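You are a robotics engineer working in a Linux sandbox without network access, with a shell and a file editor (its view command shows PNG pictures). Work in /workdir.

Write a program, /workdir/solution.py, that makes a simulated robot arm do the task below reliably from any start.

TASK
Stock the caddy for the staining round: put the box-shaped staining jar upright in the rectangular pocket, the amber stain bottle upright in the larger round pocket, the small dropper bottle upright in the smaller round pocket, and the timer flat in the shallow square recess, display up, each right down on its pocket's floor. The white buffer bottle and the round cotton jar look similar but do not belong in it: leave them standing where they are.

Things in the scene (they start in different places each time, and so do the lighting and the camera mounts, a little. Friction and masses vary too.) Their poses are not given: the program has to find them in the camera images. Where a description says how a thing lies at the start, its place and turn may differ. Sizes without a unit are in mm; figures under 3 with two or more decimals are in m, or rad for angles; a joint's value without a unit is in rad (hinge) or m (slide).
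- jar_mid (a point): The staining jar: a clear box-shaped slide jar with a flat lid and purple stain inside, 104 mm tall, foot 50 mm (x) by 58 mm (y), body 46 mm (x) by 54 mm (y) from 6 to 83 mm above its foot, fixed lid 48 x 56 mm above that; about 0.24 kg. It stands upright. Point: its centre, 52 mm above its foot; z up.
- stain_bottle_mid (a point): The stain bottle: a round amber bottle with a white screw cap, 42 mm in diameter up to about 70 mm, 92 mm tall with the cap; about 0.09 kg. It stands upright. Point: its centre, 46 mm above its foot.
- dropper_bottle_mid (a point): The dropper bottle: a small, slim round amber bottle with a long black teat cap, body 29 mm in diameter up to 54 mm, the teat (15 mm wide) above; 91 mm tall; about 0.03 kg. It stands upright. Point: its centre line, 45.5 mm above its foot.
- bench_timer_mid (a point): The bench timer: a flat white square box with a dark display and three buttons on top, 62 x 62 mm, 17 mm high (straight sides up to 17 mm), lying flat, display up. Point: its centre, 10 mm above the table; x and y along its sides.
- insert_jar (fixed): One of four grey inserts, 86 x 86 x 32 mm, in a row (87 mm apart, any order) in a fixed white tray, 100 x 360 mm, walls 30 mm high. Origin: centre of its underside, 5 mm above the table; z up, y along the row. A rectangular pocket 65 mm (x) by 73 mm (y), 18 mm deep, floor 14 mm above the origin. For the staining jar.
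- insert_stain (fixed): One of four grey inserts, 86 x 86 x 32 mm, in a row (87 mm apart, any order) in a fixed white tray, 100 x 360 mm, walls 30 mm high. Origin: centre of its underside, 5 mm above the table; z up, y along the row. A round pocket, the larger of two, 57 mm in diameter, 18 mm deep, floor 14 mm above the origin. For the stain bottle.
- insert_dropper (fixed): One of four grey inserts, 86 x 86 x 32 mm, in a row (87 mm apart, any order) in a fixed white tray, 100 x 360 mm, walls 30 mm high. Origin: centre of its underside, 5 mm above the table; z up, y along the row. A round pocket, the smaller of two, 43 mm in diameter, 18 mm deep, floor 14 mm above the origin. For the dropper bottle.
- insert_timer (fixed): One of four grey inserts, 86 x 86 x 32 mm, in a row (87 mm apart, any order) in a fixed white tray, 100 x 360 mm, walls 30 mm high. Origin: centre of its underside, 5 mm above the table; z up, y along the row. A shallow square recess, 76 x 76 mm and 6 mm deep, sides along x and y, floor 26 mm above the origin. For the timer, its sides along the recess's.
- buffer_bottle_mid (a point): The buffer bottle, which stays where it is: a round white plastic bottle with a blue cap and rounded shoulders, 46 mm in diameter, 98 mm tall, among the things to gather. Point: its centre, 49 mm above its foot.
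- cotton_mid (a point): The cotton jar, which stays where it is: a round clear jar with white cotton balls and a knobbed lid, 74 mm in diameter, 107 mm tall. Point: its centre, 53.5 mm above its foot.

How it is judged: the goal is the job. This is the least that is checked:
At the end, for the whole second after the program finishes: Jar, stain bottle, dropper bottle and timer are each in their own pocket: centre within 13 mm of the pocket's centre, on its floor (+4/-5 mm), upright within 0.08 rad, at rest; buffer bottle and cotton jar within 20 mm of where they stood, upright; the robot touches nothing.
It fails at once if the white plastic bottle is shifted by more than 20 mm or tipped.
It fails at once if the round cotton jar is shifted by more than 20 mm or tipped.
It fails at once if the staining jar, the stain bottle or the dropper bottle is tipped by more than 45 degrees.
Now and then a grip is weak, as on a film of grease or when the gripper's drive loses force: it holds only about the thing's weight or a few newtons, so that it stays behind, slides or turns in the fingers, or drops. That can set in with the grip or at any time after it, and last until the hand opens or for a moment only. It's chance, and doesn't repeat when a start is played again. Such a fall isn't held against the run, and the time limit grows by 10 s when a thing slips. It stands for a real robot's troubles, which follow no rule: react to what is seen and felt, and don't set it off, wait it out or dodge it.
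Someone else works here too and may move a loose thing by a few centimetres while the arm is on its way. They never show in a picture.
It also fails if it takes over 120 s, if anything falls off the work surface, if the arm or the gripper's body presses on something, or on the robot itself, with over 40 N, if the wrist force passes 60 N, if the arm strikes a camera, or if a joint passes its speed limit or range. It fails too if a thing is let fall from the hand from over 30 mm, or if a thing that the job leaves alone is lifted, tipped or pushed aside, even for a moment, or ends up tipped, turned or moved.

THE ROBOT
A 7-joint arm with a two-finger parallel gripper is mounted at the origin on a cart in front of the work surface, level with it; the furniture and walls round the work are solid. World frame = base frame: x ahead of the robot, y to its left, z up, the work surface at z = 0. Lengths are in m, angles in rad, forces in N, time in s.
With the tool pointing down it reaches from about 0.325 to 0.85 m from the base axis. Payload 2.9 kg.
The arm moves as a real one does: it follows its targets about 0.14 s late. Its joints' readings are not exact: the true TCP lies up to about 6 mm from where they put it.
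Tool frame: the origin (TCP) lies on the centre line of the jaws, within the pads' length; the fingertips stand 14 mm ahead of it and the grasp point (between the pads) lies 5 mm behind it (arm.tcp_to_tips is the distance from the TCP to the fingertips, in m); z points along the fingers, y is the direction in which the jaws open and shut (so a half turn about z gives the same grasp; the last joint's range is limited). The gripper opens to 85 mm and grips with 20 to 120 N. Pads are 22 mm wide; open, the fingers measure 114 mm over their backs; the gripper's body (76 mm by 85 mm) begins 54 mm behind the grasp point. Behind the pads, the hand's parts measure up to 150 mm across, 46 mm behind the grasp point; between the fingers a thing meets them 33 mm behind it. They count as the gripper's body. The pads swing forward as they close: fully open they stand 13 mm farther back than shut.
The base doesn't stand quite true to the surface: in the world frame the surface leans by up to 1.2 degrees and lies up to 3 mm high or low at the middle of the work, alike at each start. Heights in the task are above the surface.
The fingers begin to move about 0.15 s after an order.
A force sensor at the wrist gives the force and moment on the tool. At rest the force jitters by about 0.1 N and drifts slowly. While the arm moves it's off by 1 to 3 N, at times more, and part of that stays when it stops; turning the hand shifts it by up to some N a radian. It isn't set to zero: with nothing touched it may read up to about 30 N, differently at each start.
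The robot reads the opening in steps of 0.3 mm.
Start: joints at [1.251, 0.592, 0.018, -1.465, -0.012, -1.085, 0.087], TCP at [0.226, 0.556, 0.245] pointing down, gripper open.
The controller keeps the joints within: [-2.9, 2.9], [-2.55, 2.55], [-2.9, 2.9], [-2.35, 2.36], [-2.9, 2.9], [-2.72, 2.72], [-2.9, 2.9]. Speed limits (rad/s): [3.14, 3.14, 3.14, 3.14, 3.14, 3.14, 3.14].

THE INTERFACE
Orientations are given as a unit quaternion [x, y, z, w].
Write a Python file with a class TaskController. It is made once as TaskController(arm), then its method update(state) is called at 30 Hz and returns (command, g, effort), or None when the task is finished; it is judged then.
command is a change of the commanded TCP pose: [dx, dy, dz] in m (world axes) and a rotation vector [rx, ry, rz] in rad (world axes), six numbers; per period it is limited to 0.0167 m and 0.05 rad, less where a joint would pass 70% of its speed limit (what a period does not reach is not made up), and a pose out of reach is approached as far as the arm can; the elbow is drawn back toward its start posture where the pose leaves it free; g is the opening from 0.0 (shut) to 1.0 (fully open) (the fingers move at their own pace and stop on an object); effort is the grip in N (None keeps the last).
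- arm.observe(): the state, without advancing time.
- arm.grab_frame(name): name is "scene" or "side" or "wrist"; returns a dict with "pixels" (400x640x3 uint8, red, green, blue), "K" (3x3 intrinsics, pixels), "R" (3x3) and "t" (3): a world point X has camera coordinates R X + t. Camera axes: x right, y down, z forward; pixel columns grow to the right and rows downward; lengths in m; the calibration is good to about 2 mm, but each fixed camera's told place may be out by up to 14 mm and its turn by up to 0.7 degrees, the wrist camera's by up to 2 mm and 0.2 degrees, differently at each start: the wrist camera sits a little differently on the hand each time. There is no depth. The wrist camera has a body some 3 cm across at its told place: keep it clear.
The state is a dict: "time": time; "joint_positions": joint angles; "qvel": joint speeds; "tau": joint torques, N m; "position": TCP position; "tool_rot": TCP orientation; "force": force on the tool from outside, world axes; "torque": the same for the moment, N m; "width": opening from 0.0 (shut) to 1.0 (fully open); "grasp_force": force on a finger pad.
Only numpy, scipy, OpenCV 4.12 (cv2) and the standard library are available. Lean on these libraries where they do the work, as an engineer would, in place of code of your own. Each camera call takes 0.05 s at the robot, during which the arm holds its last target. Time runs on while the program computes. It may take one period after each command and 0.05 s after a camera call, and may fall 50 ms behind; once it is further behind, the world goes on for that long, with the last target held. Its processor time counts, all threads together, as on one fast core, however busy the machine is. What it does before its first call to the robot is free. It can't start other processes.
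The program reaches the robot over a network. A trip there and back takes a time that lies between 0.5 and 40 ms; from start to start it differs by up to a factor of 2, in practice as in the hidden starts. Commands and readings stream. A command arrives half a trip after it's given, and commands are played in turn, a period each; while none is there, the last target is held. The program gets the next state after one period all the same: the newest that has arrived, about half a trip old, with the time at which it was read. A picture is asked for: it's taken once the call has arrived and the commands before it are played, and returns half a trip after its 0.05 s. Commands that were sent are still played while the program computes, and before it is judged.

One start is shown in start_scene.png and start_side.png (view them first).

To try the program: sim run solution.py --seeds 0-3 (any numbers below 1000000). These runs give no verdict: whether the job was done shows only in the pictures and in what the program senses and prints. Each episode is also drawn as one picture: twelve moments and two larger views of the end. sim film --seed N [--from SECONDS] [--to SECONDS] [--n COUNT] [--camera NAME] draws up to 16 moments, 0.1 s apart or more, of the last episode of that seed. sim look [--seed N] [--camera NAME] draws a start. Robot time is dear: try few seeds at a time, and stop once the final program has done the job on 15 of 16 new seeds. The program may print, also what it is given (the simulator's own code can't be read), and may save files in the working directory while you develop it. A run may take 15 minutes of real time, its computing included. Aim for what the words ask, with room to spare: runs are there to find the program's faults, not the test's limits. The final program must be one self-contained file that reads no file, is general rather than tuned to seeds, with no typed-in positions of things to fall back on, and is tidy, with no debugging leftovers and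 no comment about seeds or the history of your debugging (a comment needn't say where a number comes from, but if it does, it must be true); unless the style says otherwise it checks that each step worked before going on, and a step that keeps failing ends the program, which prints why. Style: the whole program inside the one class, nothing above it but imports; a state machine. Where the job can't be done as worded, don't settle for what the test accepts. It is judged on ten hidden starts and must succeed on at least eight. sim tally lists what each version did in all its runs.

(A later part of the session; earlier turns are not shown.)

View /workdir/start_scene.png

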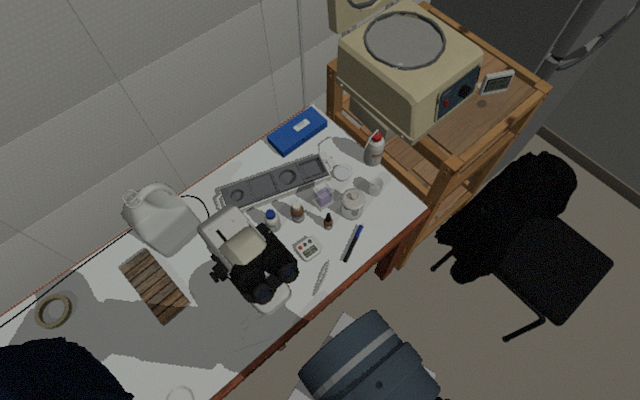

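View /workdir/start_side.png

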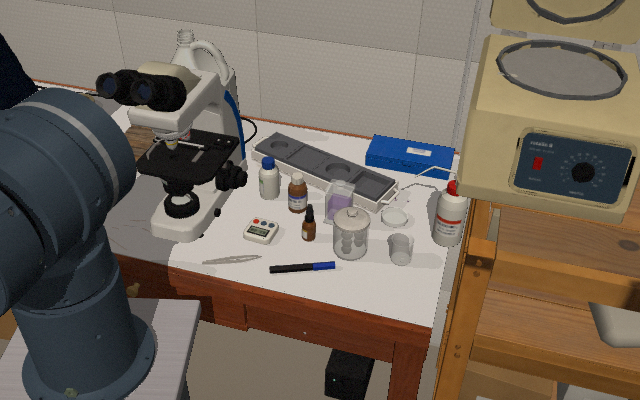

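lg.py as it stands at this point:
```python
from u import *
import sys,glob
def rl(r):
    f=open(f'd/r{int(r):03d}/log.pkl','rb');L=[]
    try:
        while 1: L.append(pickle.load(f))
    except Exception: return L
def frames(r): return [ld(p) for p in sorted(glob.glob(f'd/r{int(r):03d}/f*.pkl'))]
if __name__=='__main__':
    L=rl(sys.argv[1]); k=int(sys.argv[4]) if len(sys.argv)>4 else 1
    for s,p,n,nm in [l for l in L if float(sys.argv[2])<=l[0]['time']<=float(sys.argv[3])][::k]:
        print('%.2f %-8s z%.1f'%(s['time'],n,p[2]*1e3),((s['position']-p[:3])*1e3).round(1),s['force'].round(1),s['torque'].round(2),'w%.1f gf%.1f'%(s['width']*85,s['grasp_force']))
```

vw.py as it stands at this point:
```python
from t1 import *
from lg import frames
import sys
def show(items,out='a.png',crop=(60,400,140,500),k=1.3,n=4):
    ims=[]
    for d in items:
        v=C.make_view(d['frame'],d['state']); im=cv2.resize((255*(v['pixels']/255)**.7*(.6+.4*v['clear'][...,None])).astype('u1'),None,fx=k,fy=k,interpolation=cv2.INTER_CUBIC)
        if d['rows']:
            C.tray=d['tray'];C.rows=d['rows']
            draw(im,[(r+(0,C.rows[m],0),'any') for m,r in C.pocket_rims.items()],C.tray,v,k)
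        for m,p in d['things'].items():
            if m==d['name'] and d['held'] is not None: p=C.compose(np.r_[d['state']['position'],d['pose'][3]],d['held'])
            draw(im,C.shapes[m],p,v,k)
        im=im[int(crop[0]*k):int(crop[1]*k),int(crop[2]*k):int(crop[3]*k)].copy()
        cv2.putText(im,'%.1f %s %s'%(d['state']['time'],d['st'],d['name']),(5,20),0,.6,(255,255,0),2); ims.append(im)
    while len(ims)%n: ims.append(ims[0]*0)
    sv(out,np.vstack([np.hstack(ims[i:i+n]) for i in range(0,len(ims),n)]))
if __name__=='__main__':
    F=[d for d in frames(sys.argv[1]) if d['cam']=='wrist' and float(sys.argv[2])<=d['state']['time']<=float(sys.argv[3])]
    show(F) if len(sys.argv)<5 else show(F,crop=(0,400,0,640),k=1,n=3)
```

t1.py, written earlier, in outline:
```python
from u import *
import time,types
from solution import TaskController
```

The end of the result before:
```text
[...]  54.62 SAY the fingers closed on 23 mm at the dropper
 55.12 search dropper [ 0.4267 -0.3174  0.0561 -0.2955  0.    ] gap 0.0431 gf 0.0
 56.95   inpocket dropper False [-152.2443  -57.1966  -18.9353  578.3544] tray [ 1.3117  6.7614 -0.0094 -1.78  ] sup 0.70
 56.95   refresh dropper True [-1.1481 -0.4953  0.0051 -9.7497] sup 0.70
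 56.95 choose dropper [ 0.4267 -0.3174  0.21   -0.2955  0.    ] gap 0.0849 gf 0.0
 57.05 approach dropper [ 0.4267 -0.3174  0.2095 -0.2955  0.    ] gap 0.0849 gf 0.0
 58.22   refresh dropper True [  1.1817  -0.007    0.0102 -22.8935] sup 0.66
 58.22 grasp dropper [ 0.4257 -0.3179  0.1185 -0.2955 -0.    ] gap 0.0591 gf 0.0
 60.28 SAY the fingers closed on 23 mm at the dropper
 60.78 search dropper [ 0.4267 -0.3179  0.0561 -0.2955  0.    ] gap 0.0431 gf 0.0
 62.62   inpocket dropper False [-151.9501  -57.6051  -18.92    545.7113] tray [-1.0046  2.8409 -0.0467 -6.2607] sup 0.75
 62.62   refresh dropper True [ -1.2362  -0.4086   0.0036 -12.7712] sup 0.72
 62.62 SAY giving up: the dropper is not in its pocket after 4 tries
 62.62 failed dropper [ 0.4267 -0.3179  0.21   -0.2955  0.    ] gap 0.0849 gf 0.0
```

```bash
cd /workdir; python3 lg.py 3 16.7 17.6; echo; python3 lg.py 3 36.7 37.9; echo;  python3 lg.py 5 48.0 49.4 2; python3 - <<'E'
from lg import *
for r in (3,4,5,6):
    L=rl(r); F=np.array([l[0]['force'] for l in L]); d=np.linalg.norm(F-np.median(F,0),axis=1); 
    print(r,[(round(L[i][0]['time'],1),L[i][2],L[i][3],d[i].round()) for i in range(1,len(L)-1) if d[i]>13 and d[i]==d[max(0,i-20):i+20].max()])
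E
python3 vw.py 5 39 56; cp a.png b.png; python3 vw.py 3 83 84 x; sim film --seed 0 --from 46 --to 49.4 --n 4 --camera side
```

View /workdir/b.png

View /workdir/pics/film_13_11.png

```text
16.72 grasp    z53.9 [ 0.   0.6 -0.2] [-4.4  3.1 -2.4] [-0.02  0.02  0.03] w45.9 gf0.0
16.75 grasp    z53.9 [ 0.   0.6 -0.2] [-4.3  3.  -2.6] [-0.02  0.02  0.03] w40.9 gf0.0
16.78 grasp    z53.9 [ 0.   0.7 -0.3] [-4.4  3.  -2.7] [-0.01  0.02  0.03] w36.0 gf0.0
16.82 grasp    z53.9 [ 0.   0.8 -0.3] [-4.4  3.  -2.8] [-0.01  0.03  0.03] w30.8 gf0.0
16.85 grasp    z53.9 [ 0.   0.8 -0.3] [-4.3  3.6  2.1] [0.1  0.04 0.04] w26.1 gf12.4
16.88 grasp    z53.9 [ 0.2  0.7 -0.1] [-3.7  3.  -2.4] [-0.06  0.01  0.03] w24.4 gf28.0
16.92 grasp    z53.9 [ 0.2  0.8 -0.2] [-4.2  3.4  1.4] [-0.03 -0.06  0.03] w24.4 gf28.9
16.95 grasp    z53.9 [ 0.2  0.7 -0.2] [-3.9  3.3  0.7] [ 0.03 -0.03  0.03] w24.4 gf28.8
16.98 grasp    z53.9 [ 0.   0.7 -0.1] [-3.6  3.4 -1. ] [ 0.07 -0.12  0.03] w24.4 gf28.4
17.02 grasp    z53.9 [-0.3  0.5 -0.1] [-3.9  2.9 -1.9] [ 0.02 -0.04  0.04] w24.4 gf28.1
17.05 grasp    z53.9 [-0.5  0.1  0.2] [-5.   5.7 11.5] [0.62 0.04 0.05] w24.4 gf26.2
17.08 grasp    z53.9 [-0.3 -0.4  0.7] [-3.8  5.6  9.5] [ 0.65 -0.14  0.04] w24.4 gf21.4
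17.12 grasp    z53.9 [-0.3 -0.3  0.8] [-3.6  5.3  8.4] [ 0.54 -0.17  0.04] w25.0 gf14.3
17.15 grasp    z53.9 [-0.6 -0.1  0.2] [-3.1  3.6  0.5] [ 0.13 -0.12  0.02] w26.4 gf3.9
17.18 grasp    z53.9 [-1.2  0.2 -0.3] [-4.1  3.3 -0.9] [ 0.13 -0.05  0.03] w26.6 gf3.8
17.22 grasp    z53.9 [-1.4  0.1 -0.2] [-4.7  3.  -1.4] [0.06 0.03 0.03] w26.9 gf2.5
17.25 grasp    z53.9 [-1.  -0.2  0.2] [-4.4  2.6 -1.4] [-0.01  0.02  0.03] w26.9 gf1.5
17.28 set_down z53.9 [-0.7 -0.1  0.3] [-4.1  2.9 -1.3] [-0.   -0.01  0.03] w26.9 gf1.2
17.38 set_down z53.9 [-1.6 -0.4 -0.1] [-4.4  3.3 -1.1] [ 0.06 -0.03  0.03] w26.9 gf2.5
17.42 set_down z53.9 [-1.9 -0.6 -0.2] [-3.7  2.9 -0.3] [ 0.06 -0.06  0.04] w26.9 gf2.9
17.45 set_down z53.9 [-2.1 -0.5 -0.4] [-4.1  3.1 -0.1] [ 0.1  -0.06  0.03] w26.9 gf3.8
17.48 set_down z53.9 [-2.1 -0.2 -0.6] [-4.4  3.3  0.4] [0.06 0.02 0.03] w26.9 gf4.4
17.52 set_down z53.9 [-1.9  0.1 -0.7] [-4.1  3.1 -0.7] [-0.02  0.03  0.03] w26.9 gf4.9
17.55 set_down z53.4 [-1.7  0.3 -0.3] [-3.8  2.9 -0.8] [-0.05  0.02  0.02] w26.9 gf3.8

36.72 grasp    z16.2 [ 1.3  0.4 -0.3] [-4.3  3.1 -2.5] [-0.02  0.03  0.03] w84.9 gf0.0
36.75 grasp    z16.2 [ 1.4  0.3 -0.3] [-4.2  3.1 -2.5] [-0.02  0.03  0.03] w81.6 gf0.0
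36.78 grasp    z16.2 [ 1.5  0.2 -0.2] [-3.9  3.1 -2.6] [0.   0.01 0.02] w77.2 gf0.0
36.82 grasp    z16.2 [ 1.3 -0.1 -0.1] [-4.   2.3 -3. ] [-0.01  0.01  0.02] w72.8 gf0.0
36.85 grasp    z16.2 [ 0.9 -0.6  0.1] [-4.3  2.2 -2.6] [-0.01  0.03  0.03] w68.4 gf0.0
36.88 grasp    z16.2 [ 0.5 -1.   0.2] [-3.6  3.8  0.1] [ 0.44 -0.22  0.03] w63.5 gf1.5
36.92 grasp    z16.2 [ 0.4 -1.3  0.6] [-6.9  6.4 -0.5] [0.43 0.34 0.03] w60.7 gf37.9
36.95 grasp    z16.2 [ 0.6 -1.8  0.8] [-5.   3.1 -2.3] [-0.    0.07  0.03] w60.7 gf39.1
36.98 grasp    z16.2 [ 0.5 -1.8  0.6] [-2.5  8.  14. ] [ 1.25 -0.42  0.06] w60.7 gf41.2
37.02 grasp    z16.2 [ 0.4 -2.1  0.6] [-2.1  4.4 10.7] [ 0.61 -0.68  0.01] w60.7 gf40.8
37.05 grasp    z16.2 [ 0.4 -2.1  0.6] [-2.9  6.3 14.8] [ 0.92 -0.39  0.03] w60.7 gf41.2
37.08 grasp    z16.2 [ 0.3 -2.1  0.3] [-3.6  2.5  1.5] [-0.2  -0.14  0.04] w60.7 gf40.3
37.12 grasp    z16.2 [ 0.2 -2.1  0.1] [-3.8  1.9  1. ] [-0.31 -0.08  0.05] w60.7 gf39.6
37.15 grasp    z16.2 [-0.  -1.8 -0.1] [-4.1  2.7 -1.5] [-0.12 -0.01  0.03] w61.5 gf13.0
37.18 grasp    z16.2 [-0.1 -1.5 -0.2] [-4.5  2.9 -2. ] [-0.1   0.06  0.02] w61.5 gf5.2
37.22 grasp    z16.2 [-0.1 -1.5 -0.2] [-4.4  2.7 -2. ] [-0.1   0.05  0.02] w61.5 gf3.7
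37.25 grasp    z16.2 [-0.1 -1.4 -0.3] [-4.4  2.7 -2.3] [-0.1   0.03  0.03] w61.5 gf3.2
37.28 set_down z16.2 [-0.1 -1.2 -0.3] [-4.6  3.1 -2.3] [-0.09  0.04  0.03] w61.5 gf3.1
37.66 set_down z16.2 [ 1.2 -1.2 -0. ] [-4.4  3.1 -2.5] [-0.03  0.04  0.03] w61.5 gf2.3
37.69 set_down z16.2 [ 1.2 -1.2 -0. ] [-4.3  3.4 -2.4] [-0.02  0.03  0.02] w61.5 gf2.7
37.73 set_down z16.2 [ 1.2 -1.2 -0. ] [-4.4  3.1 -2.6] [-0.01  0.03  0.03] w61.5 gf3.0
37.76 set_down z16.2 [ 1.2 -1.2 -0. ] [-4.3  3.2 -2.5] [-0.    0.02  0.03] w61.5 gf3.1
37.79 set_down z16.2 [ 1.1 -1.2  0. ] [-4.2  3.2 -2.7] [0.   0.02 0.03] w61.5 gf3.1
37.83 set_down z15.7 [ 1.1 -1.2  0.5] [-4.4  3.2 -2.9] [-0.01  0.02  0.04] w61.5 gf3.1

48.02 place    z86.4 [ 0.  -0.1 16. ] [ 4.2  3.7 -6.7] [0.23 0.24 0.04] w60.4 gf44.5
48.09 place    z80.4 [ 0.  -0.2 16. ] [ 4.1  3.  -8.9] [0.23 0.24 0.03] w60.4 gf44.5
48.16 place    z74.4 [ 0.1 -0.2 16.1] [ 4.3  2.5 -8.4] [0.23 0.23 0.03] w60.4 gf44.5
48.23 place    z68.4 [ 0.1 -0.2 16.2] [ 4.   2.5 -8.6] [0.24 0.23 0.03] w60.4 gf44.5
48.29 place    z63.7 [ 0.1 -0.2 14.8] [ 4.   2.7 -8.2] [0.23 0.24 0.03] w60.4 gf44.5
48.36 place    z60.7 [ 0.1 -0.2 11.8] [ 4.3  2.9 -7.6] [0.23 0.23 0.04] w60.4 gf44.5
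48.42 place    z59.4 [-0.1  0.   7.3] [ 4.7  2.9 -8.5] [0.24 0.23 0.04] w60.4 gf44.5
48.49 place    z59.4 [-0.4  0.3  2.7] [ 3.6  3.3 -8. ] [0.24 0.24 0.04] w60.4 gf44.5
48.56 place    z59.4 [-0.6  0.4 -0. ] [ 3.4  3.2 -8.4] [0.24 0.25 0.04] w60.4 gf44.5
48.62 place    z58.5 [-0.5  0.3  0.2] [ 3.9  2.6 -7.9] [0.24 0.24 0.04] w60.4 gf44.5
48.69 place    z57.6 [-0.4 -0.1  0.8] [ 4.2  2.4 -7.4] [0.22 0.21 0.03] w60.4 gf44.5
48.76 place    z56.6 [-0.6  0.2  0.6] [ 4.   2.7 -8.4] [0.24 0.24 0.04] w60.4 gf44.5
48.83 place    z55.7 [-0.5  0.4  0.8] [ 3.8  2.9 -8.1] [0.24 0.23 0.03] w60.4 gf44.5
48.89 place    z54.8 [-0.4  0.3  1. ] [ 4.1  2.8 -8. ] [0.23 0.22 0.04] w60.4 gf44.5
48.96 place    z53.8 [-0.4  0.3  1.1] [ 4.1  2.7 -7.9] [0.24 0.23 0.04] w60.4 gf44.5
49.02 place    z52.9 [-0.3  0.2  1.4] [ 4.4  2.8 -7.7] [0.23 0.23 0.04] w60.4 gf44.5
49.09 place    z52.0 [-0.2  0.   1.8] [ 3.5  3.5 -4.9] [0.18 0.15 0.05] w60.4 gf44.8
49.16 place    z54.1 [ 0.1 -0.2 -0.6] [ 3.1  4.2 -2.9] [0.14 0.08 0.07] w60.4 gf45.0
49.23 place    z54.1 [ 0.3 -0.4 -1. ] [2.6 5.5 0.3] [ 0.1  -0.07  0.1 ] w60.4 gf45.4
49.29 place    z54.1 [ 0.1 -0.4 -1.3] [3.1 6.  2.9] [ 0.08 -0.25  0.16] w60.4 gf45.6
49.36 place    z54.1 [ 0.1 -0.3 -1.6] [3.1 6.5 5.6] [-0.02 -0.45  0.2 ] w60.4 gf45.8
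3 [(17.1, 'grasp', 'dropper', np.float64(14.0)), (17.9, 'set_down', 'dropper', np.float64(23.0)), (30.7, 'release', 'dropper', np.float64(14.0)), (37.0, 'grasp', 'timer', np.float64(18.0)), (38.2, 'set_down', 'timer', np.float64(48.0)), (44.2, 'grasp', 'timer', np.float64(14.0)), (52.9, 'release', 'timer', np.float64(18.0)), (59.2, 'grasp', 'jar', np.float64(17.0)), (67.0, 'release', 'jar', np.float64(24.0)), (72.5, 'grasp', 'stain', np.float64(30.0)), (79.8, 'release', 'stain', np.float64(14.0))]
4 [(18.8, 'lift', 'dropper', np.float64(29.0)), (27.0, 'release', 'dropper', np.float64(14.0)), (32.7, 'grasp', 'jar', np.float64(19.0)), (45.3, 'grasp', 'timer', np.float64(20.0)), (52.7, 'grasp', 'timer', np.float64(22.0)), (62.0, 'place', 'timer', np.float64(14.0)), (69.3, 'lift', 'stain', np.float64(26.0)), (76.2, 'release', 'stain', np.float64(18.0))]
5 [(17.2, 'grasp', 'stain', np.float64(24.0)), (24.5, 'release', 'stain', np.float64(13.0)), (31.4, 'grasp', 'timer', np.float64(18.0)), (32.6, 'set_down', 'timer', np.float64(34.0)), (49.5, 'realign', 'timer', np.float64(18.0)), (52.6, 'realign', 'timer', np.float64(17.0)), (55.4, 'place', 'timer', np.float64(13.0))]
6 [(16.9, 'grasp', 'stain', np.float64(14.0)), (31.8, 'lift', 'timer', np.float64(19.0)), (37.0, 'place', 'timer', np.float64(13.0)), (43.4, 'grasp', 'dropper', np.float64(14.0))]
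picture: /workdir/pics/part_3_0.png
```

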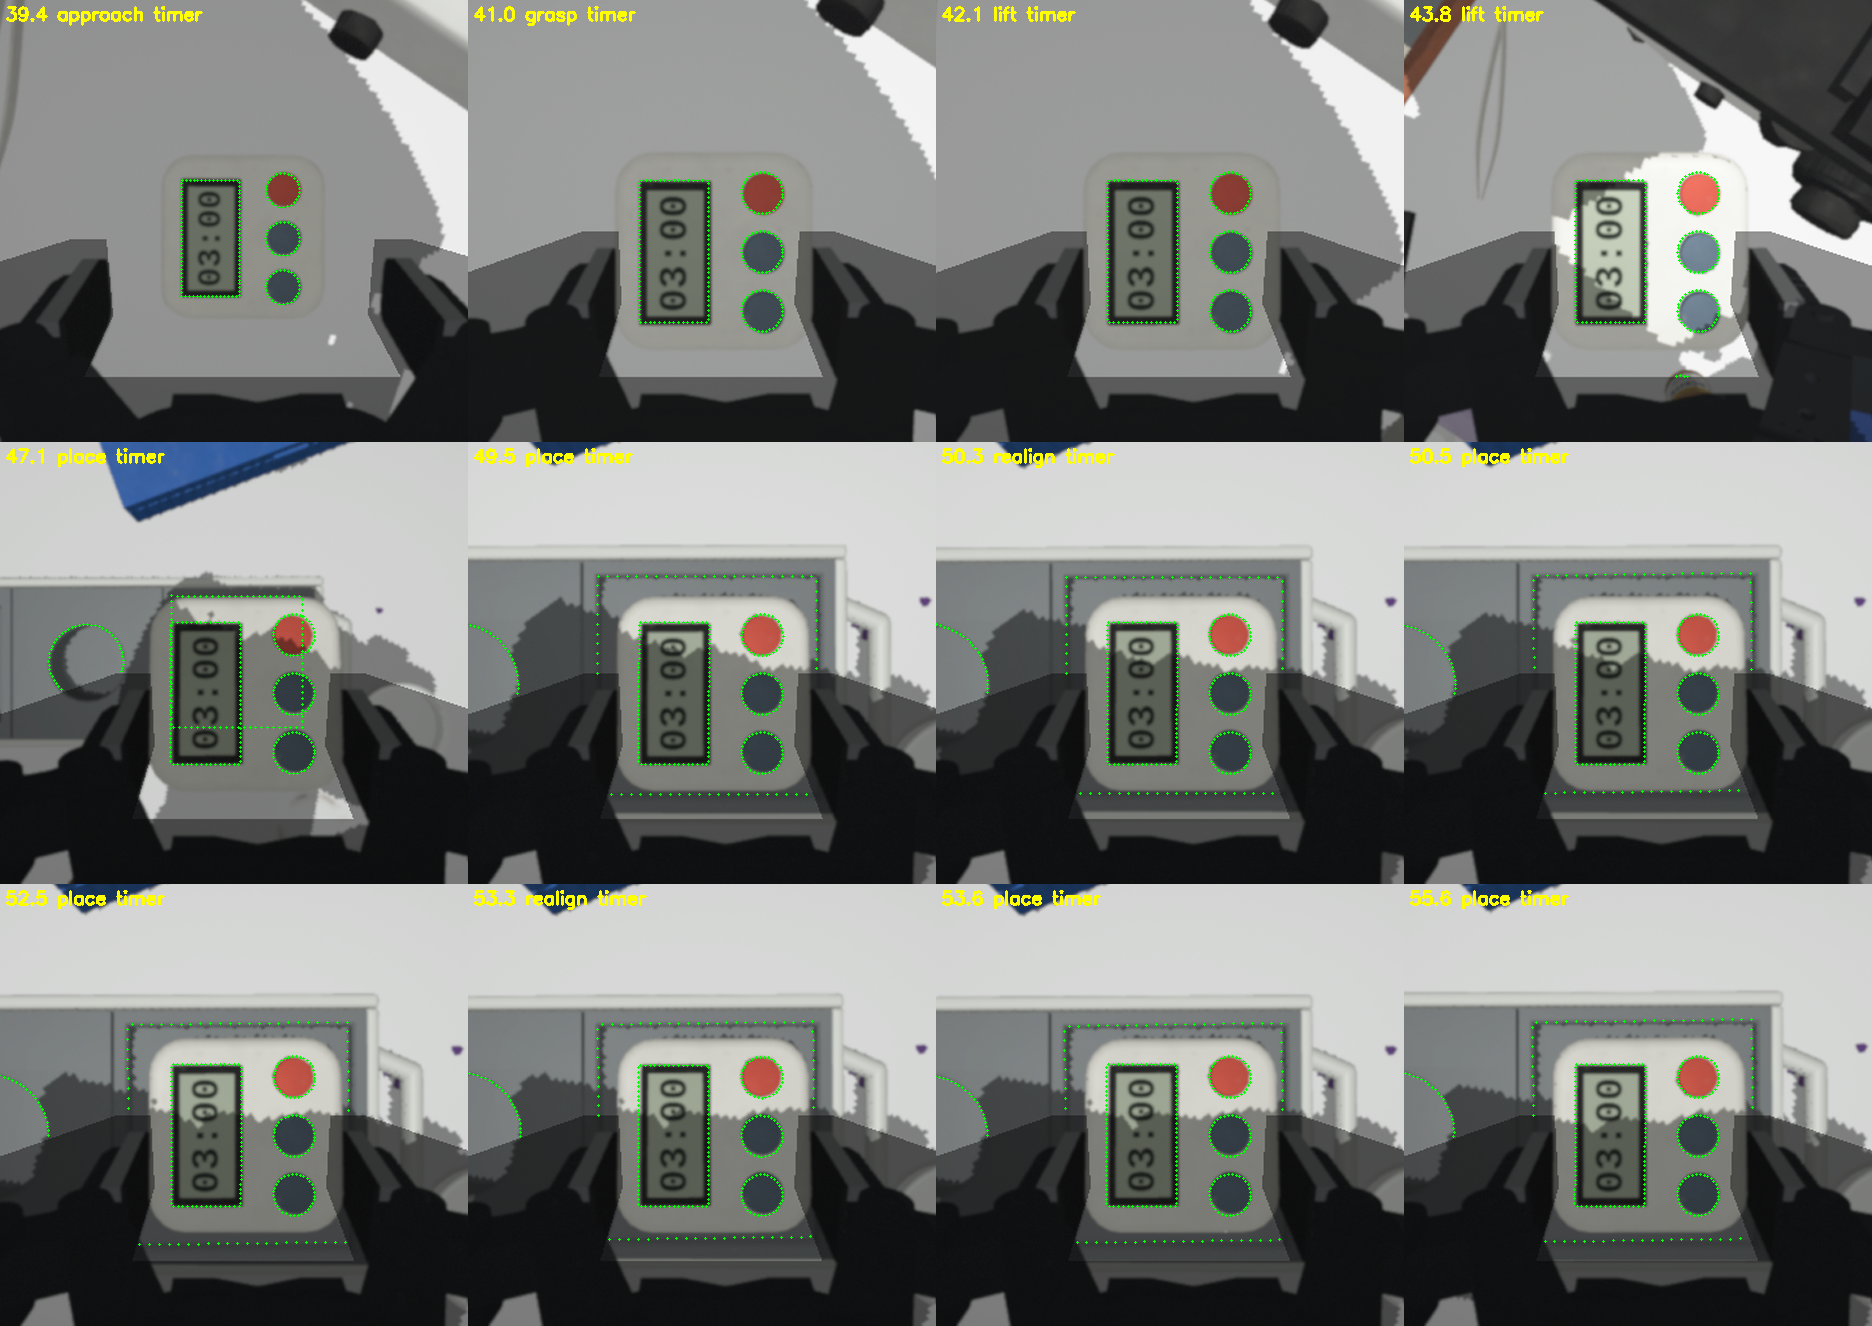

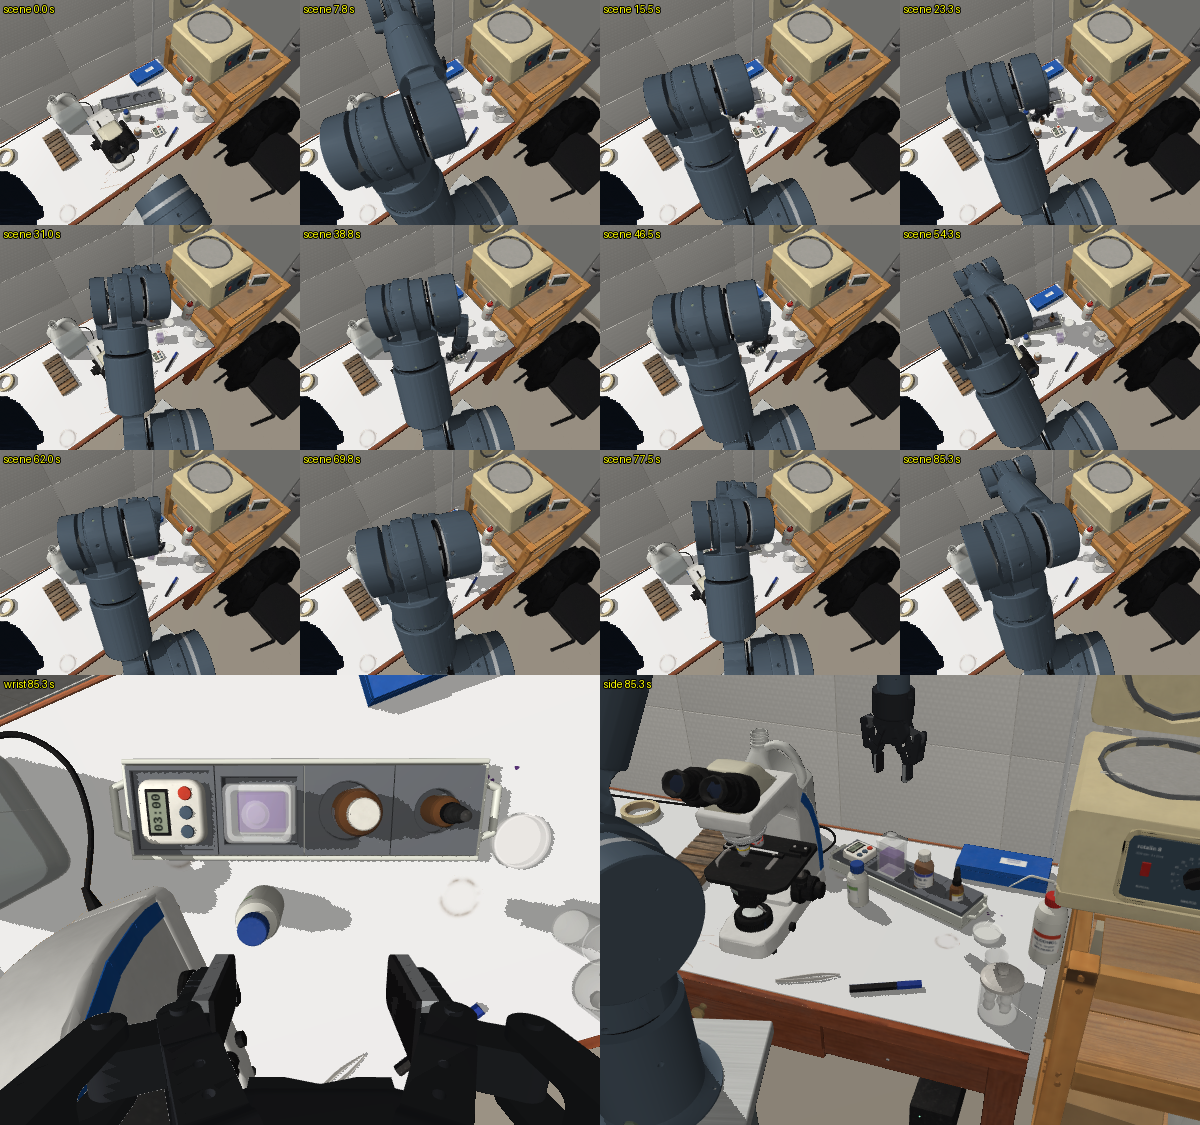

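```bash
cd /workdir; cat > t4.py <<'E'
from t1 import *
from lg import *
sets=[[(fr[i][1]['wrist'],fr[i][0]) for i in (1,2,3)] for fr in [ld(f'd/p2_{k}.pkl')[0] for k in range(4)]]+[[(d['frame'],d['state']) for d in frames(r)[2:5]] for r in (0,1,3,4,5,6)]
def handview(S):
    f,s=S[-1]; H=Rot.from_quat(s['tool_rot']).as_matrix()*(1,-1,-1)
    Rs=[];ts=[]
    for f,s in S:
        H=Rot.from_quat(s['tool_rot']).as_matrix()*(1,-1,-1);Rs.append(f['R']@H);ts.append(f['R']@s['position']+f['t'])
    return dict(pixels=np.max([f['pixels'] for f,s in S],0),K=f['K'],R=np.mean(Rs,0),t=np.mean(ts,0)),np.ptp(ts,axis=0)
if __name__=='__main__':
  ims=[]
  for S in sets:
    v,e=handview(S); print(-v['R'].T@v['t']*1000,e*1000,v['K'][[0,0,1],[0,2,2]],S[0][1]['width'])
    y,x=np.meshgrid(np.arange(.075,-.075,-.0002),np.arange(.02,-.025,-.0002))
    im=(255*(C.sample(v['pixels'],proj(v,np.dstack([x,y,x*0])))/255)**.6).astype('u1'); im[::25,::3]=(255,0,0); im[::3,::25]=(255,0,0); ims.append(im)
  sv('a.png',np.vstack([np.hstack(ims[i:i+2]) for i in range(0,10,2)]),1.3)
  for r in (0,2,3,4,5,6): print(r,frames(r)[6]['tray'])
E
python3 t4.py
```

View /workdir/a.png

```text
[ 67.7195   3.3253 127.3717] [0.0982 0.0921 0.0613] [348.5601 317.5647 200.4812] 0.9986416861826697
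[ 67.7534   3.3374 127.3574] [0.2452 0.1924 0.0867] [348.5601 317.5647 200.4812] 0.9986416861826697
[ 67.7507   3.333  127.3597] [0.2553 0.1965 0.0905] [348.5601 317.5647 200.4812] 0.9986416861826697
[ 67.7508   3.3334 127.3601] [0.2528 0.2036 0.0911] [348.5601 317.5647 200.4812] 0.9986416861826697
[ 67.7266   3.3068 127.2961] [0.1222 0.1176 0.1344] [348.5601 317.5647 200.4812] 0.9986416861826697
[ 67.747    3.4111 127.2268] [0.3222 0.2154 0.229 ] [348.5601 317.5647 200.4812] 0.9986416861826697
[ 67.7349   3.4231 127.1776] [0.371  0.1137 0.3037] [348.5601 317.5647 200.4812] 0.9986416861826697
[ 67.7149   3.3458 127.2221] [0.148  0.0613 0.2126] [348.5601 317.5647 200.4812] 0.9986416861826697
[ 67.7709   3.379  127.3263] [0.2687 0.126  0.3594] [348.5601 317.5647 200.4812] 0.9986416861826697
[ 67.7085   3.306  127.37  ] [0.0197 0.0212 0.0548] [348.5601 317.5647 200.4812] 0.9986416861826697
0 [ 0.564  -0.3848 -0.0021 -0.6121]
2 [ 0.5639 -0.3848 -0.0021 -0.612 ]
3 [ 0.5539 -0.3801 -0.0001 -0.612 ]
4 [ 0.5629 -0.3656  0.0009 -0.4807]
5 [ 0.564  -0.3848 -0.002  -0.612 ]
6 [ 0.5632 -0.3863  0.0015 -0.5573]
```

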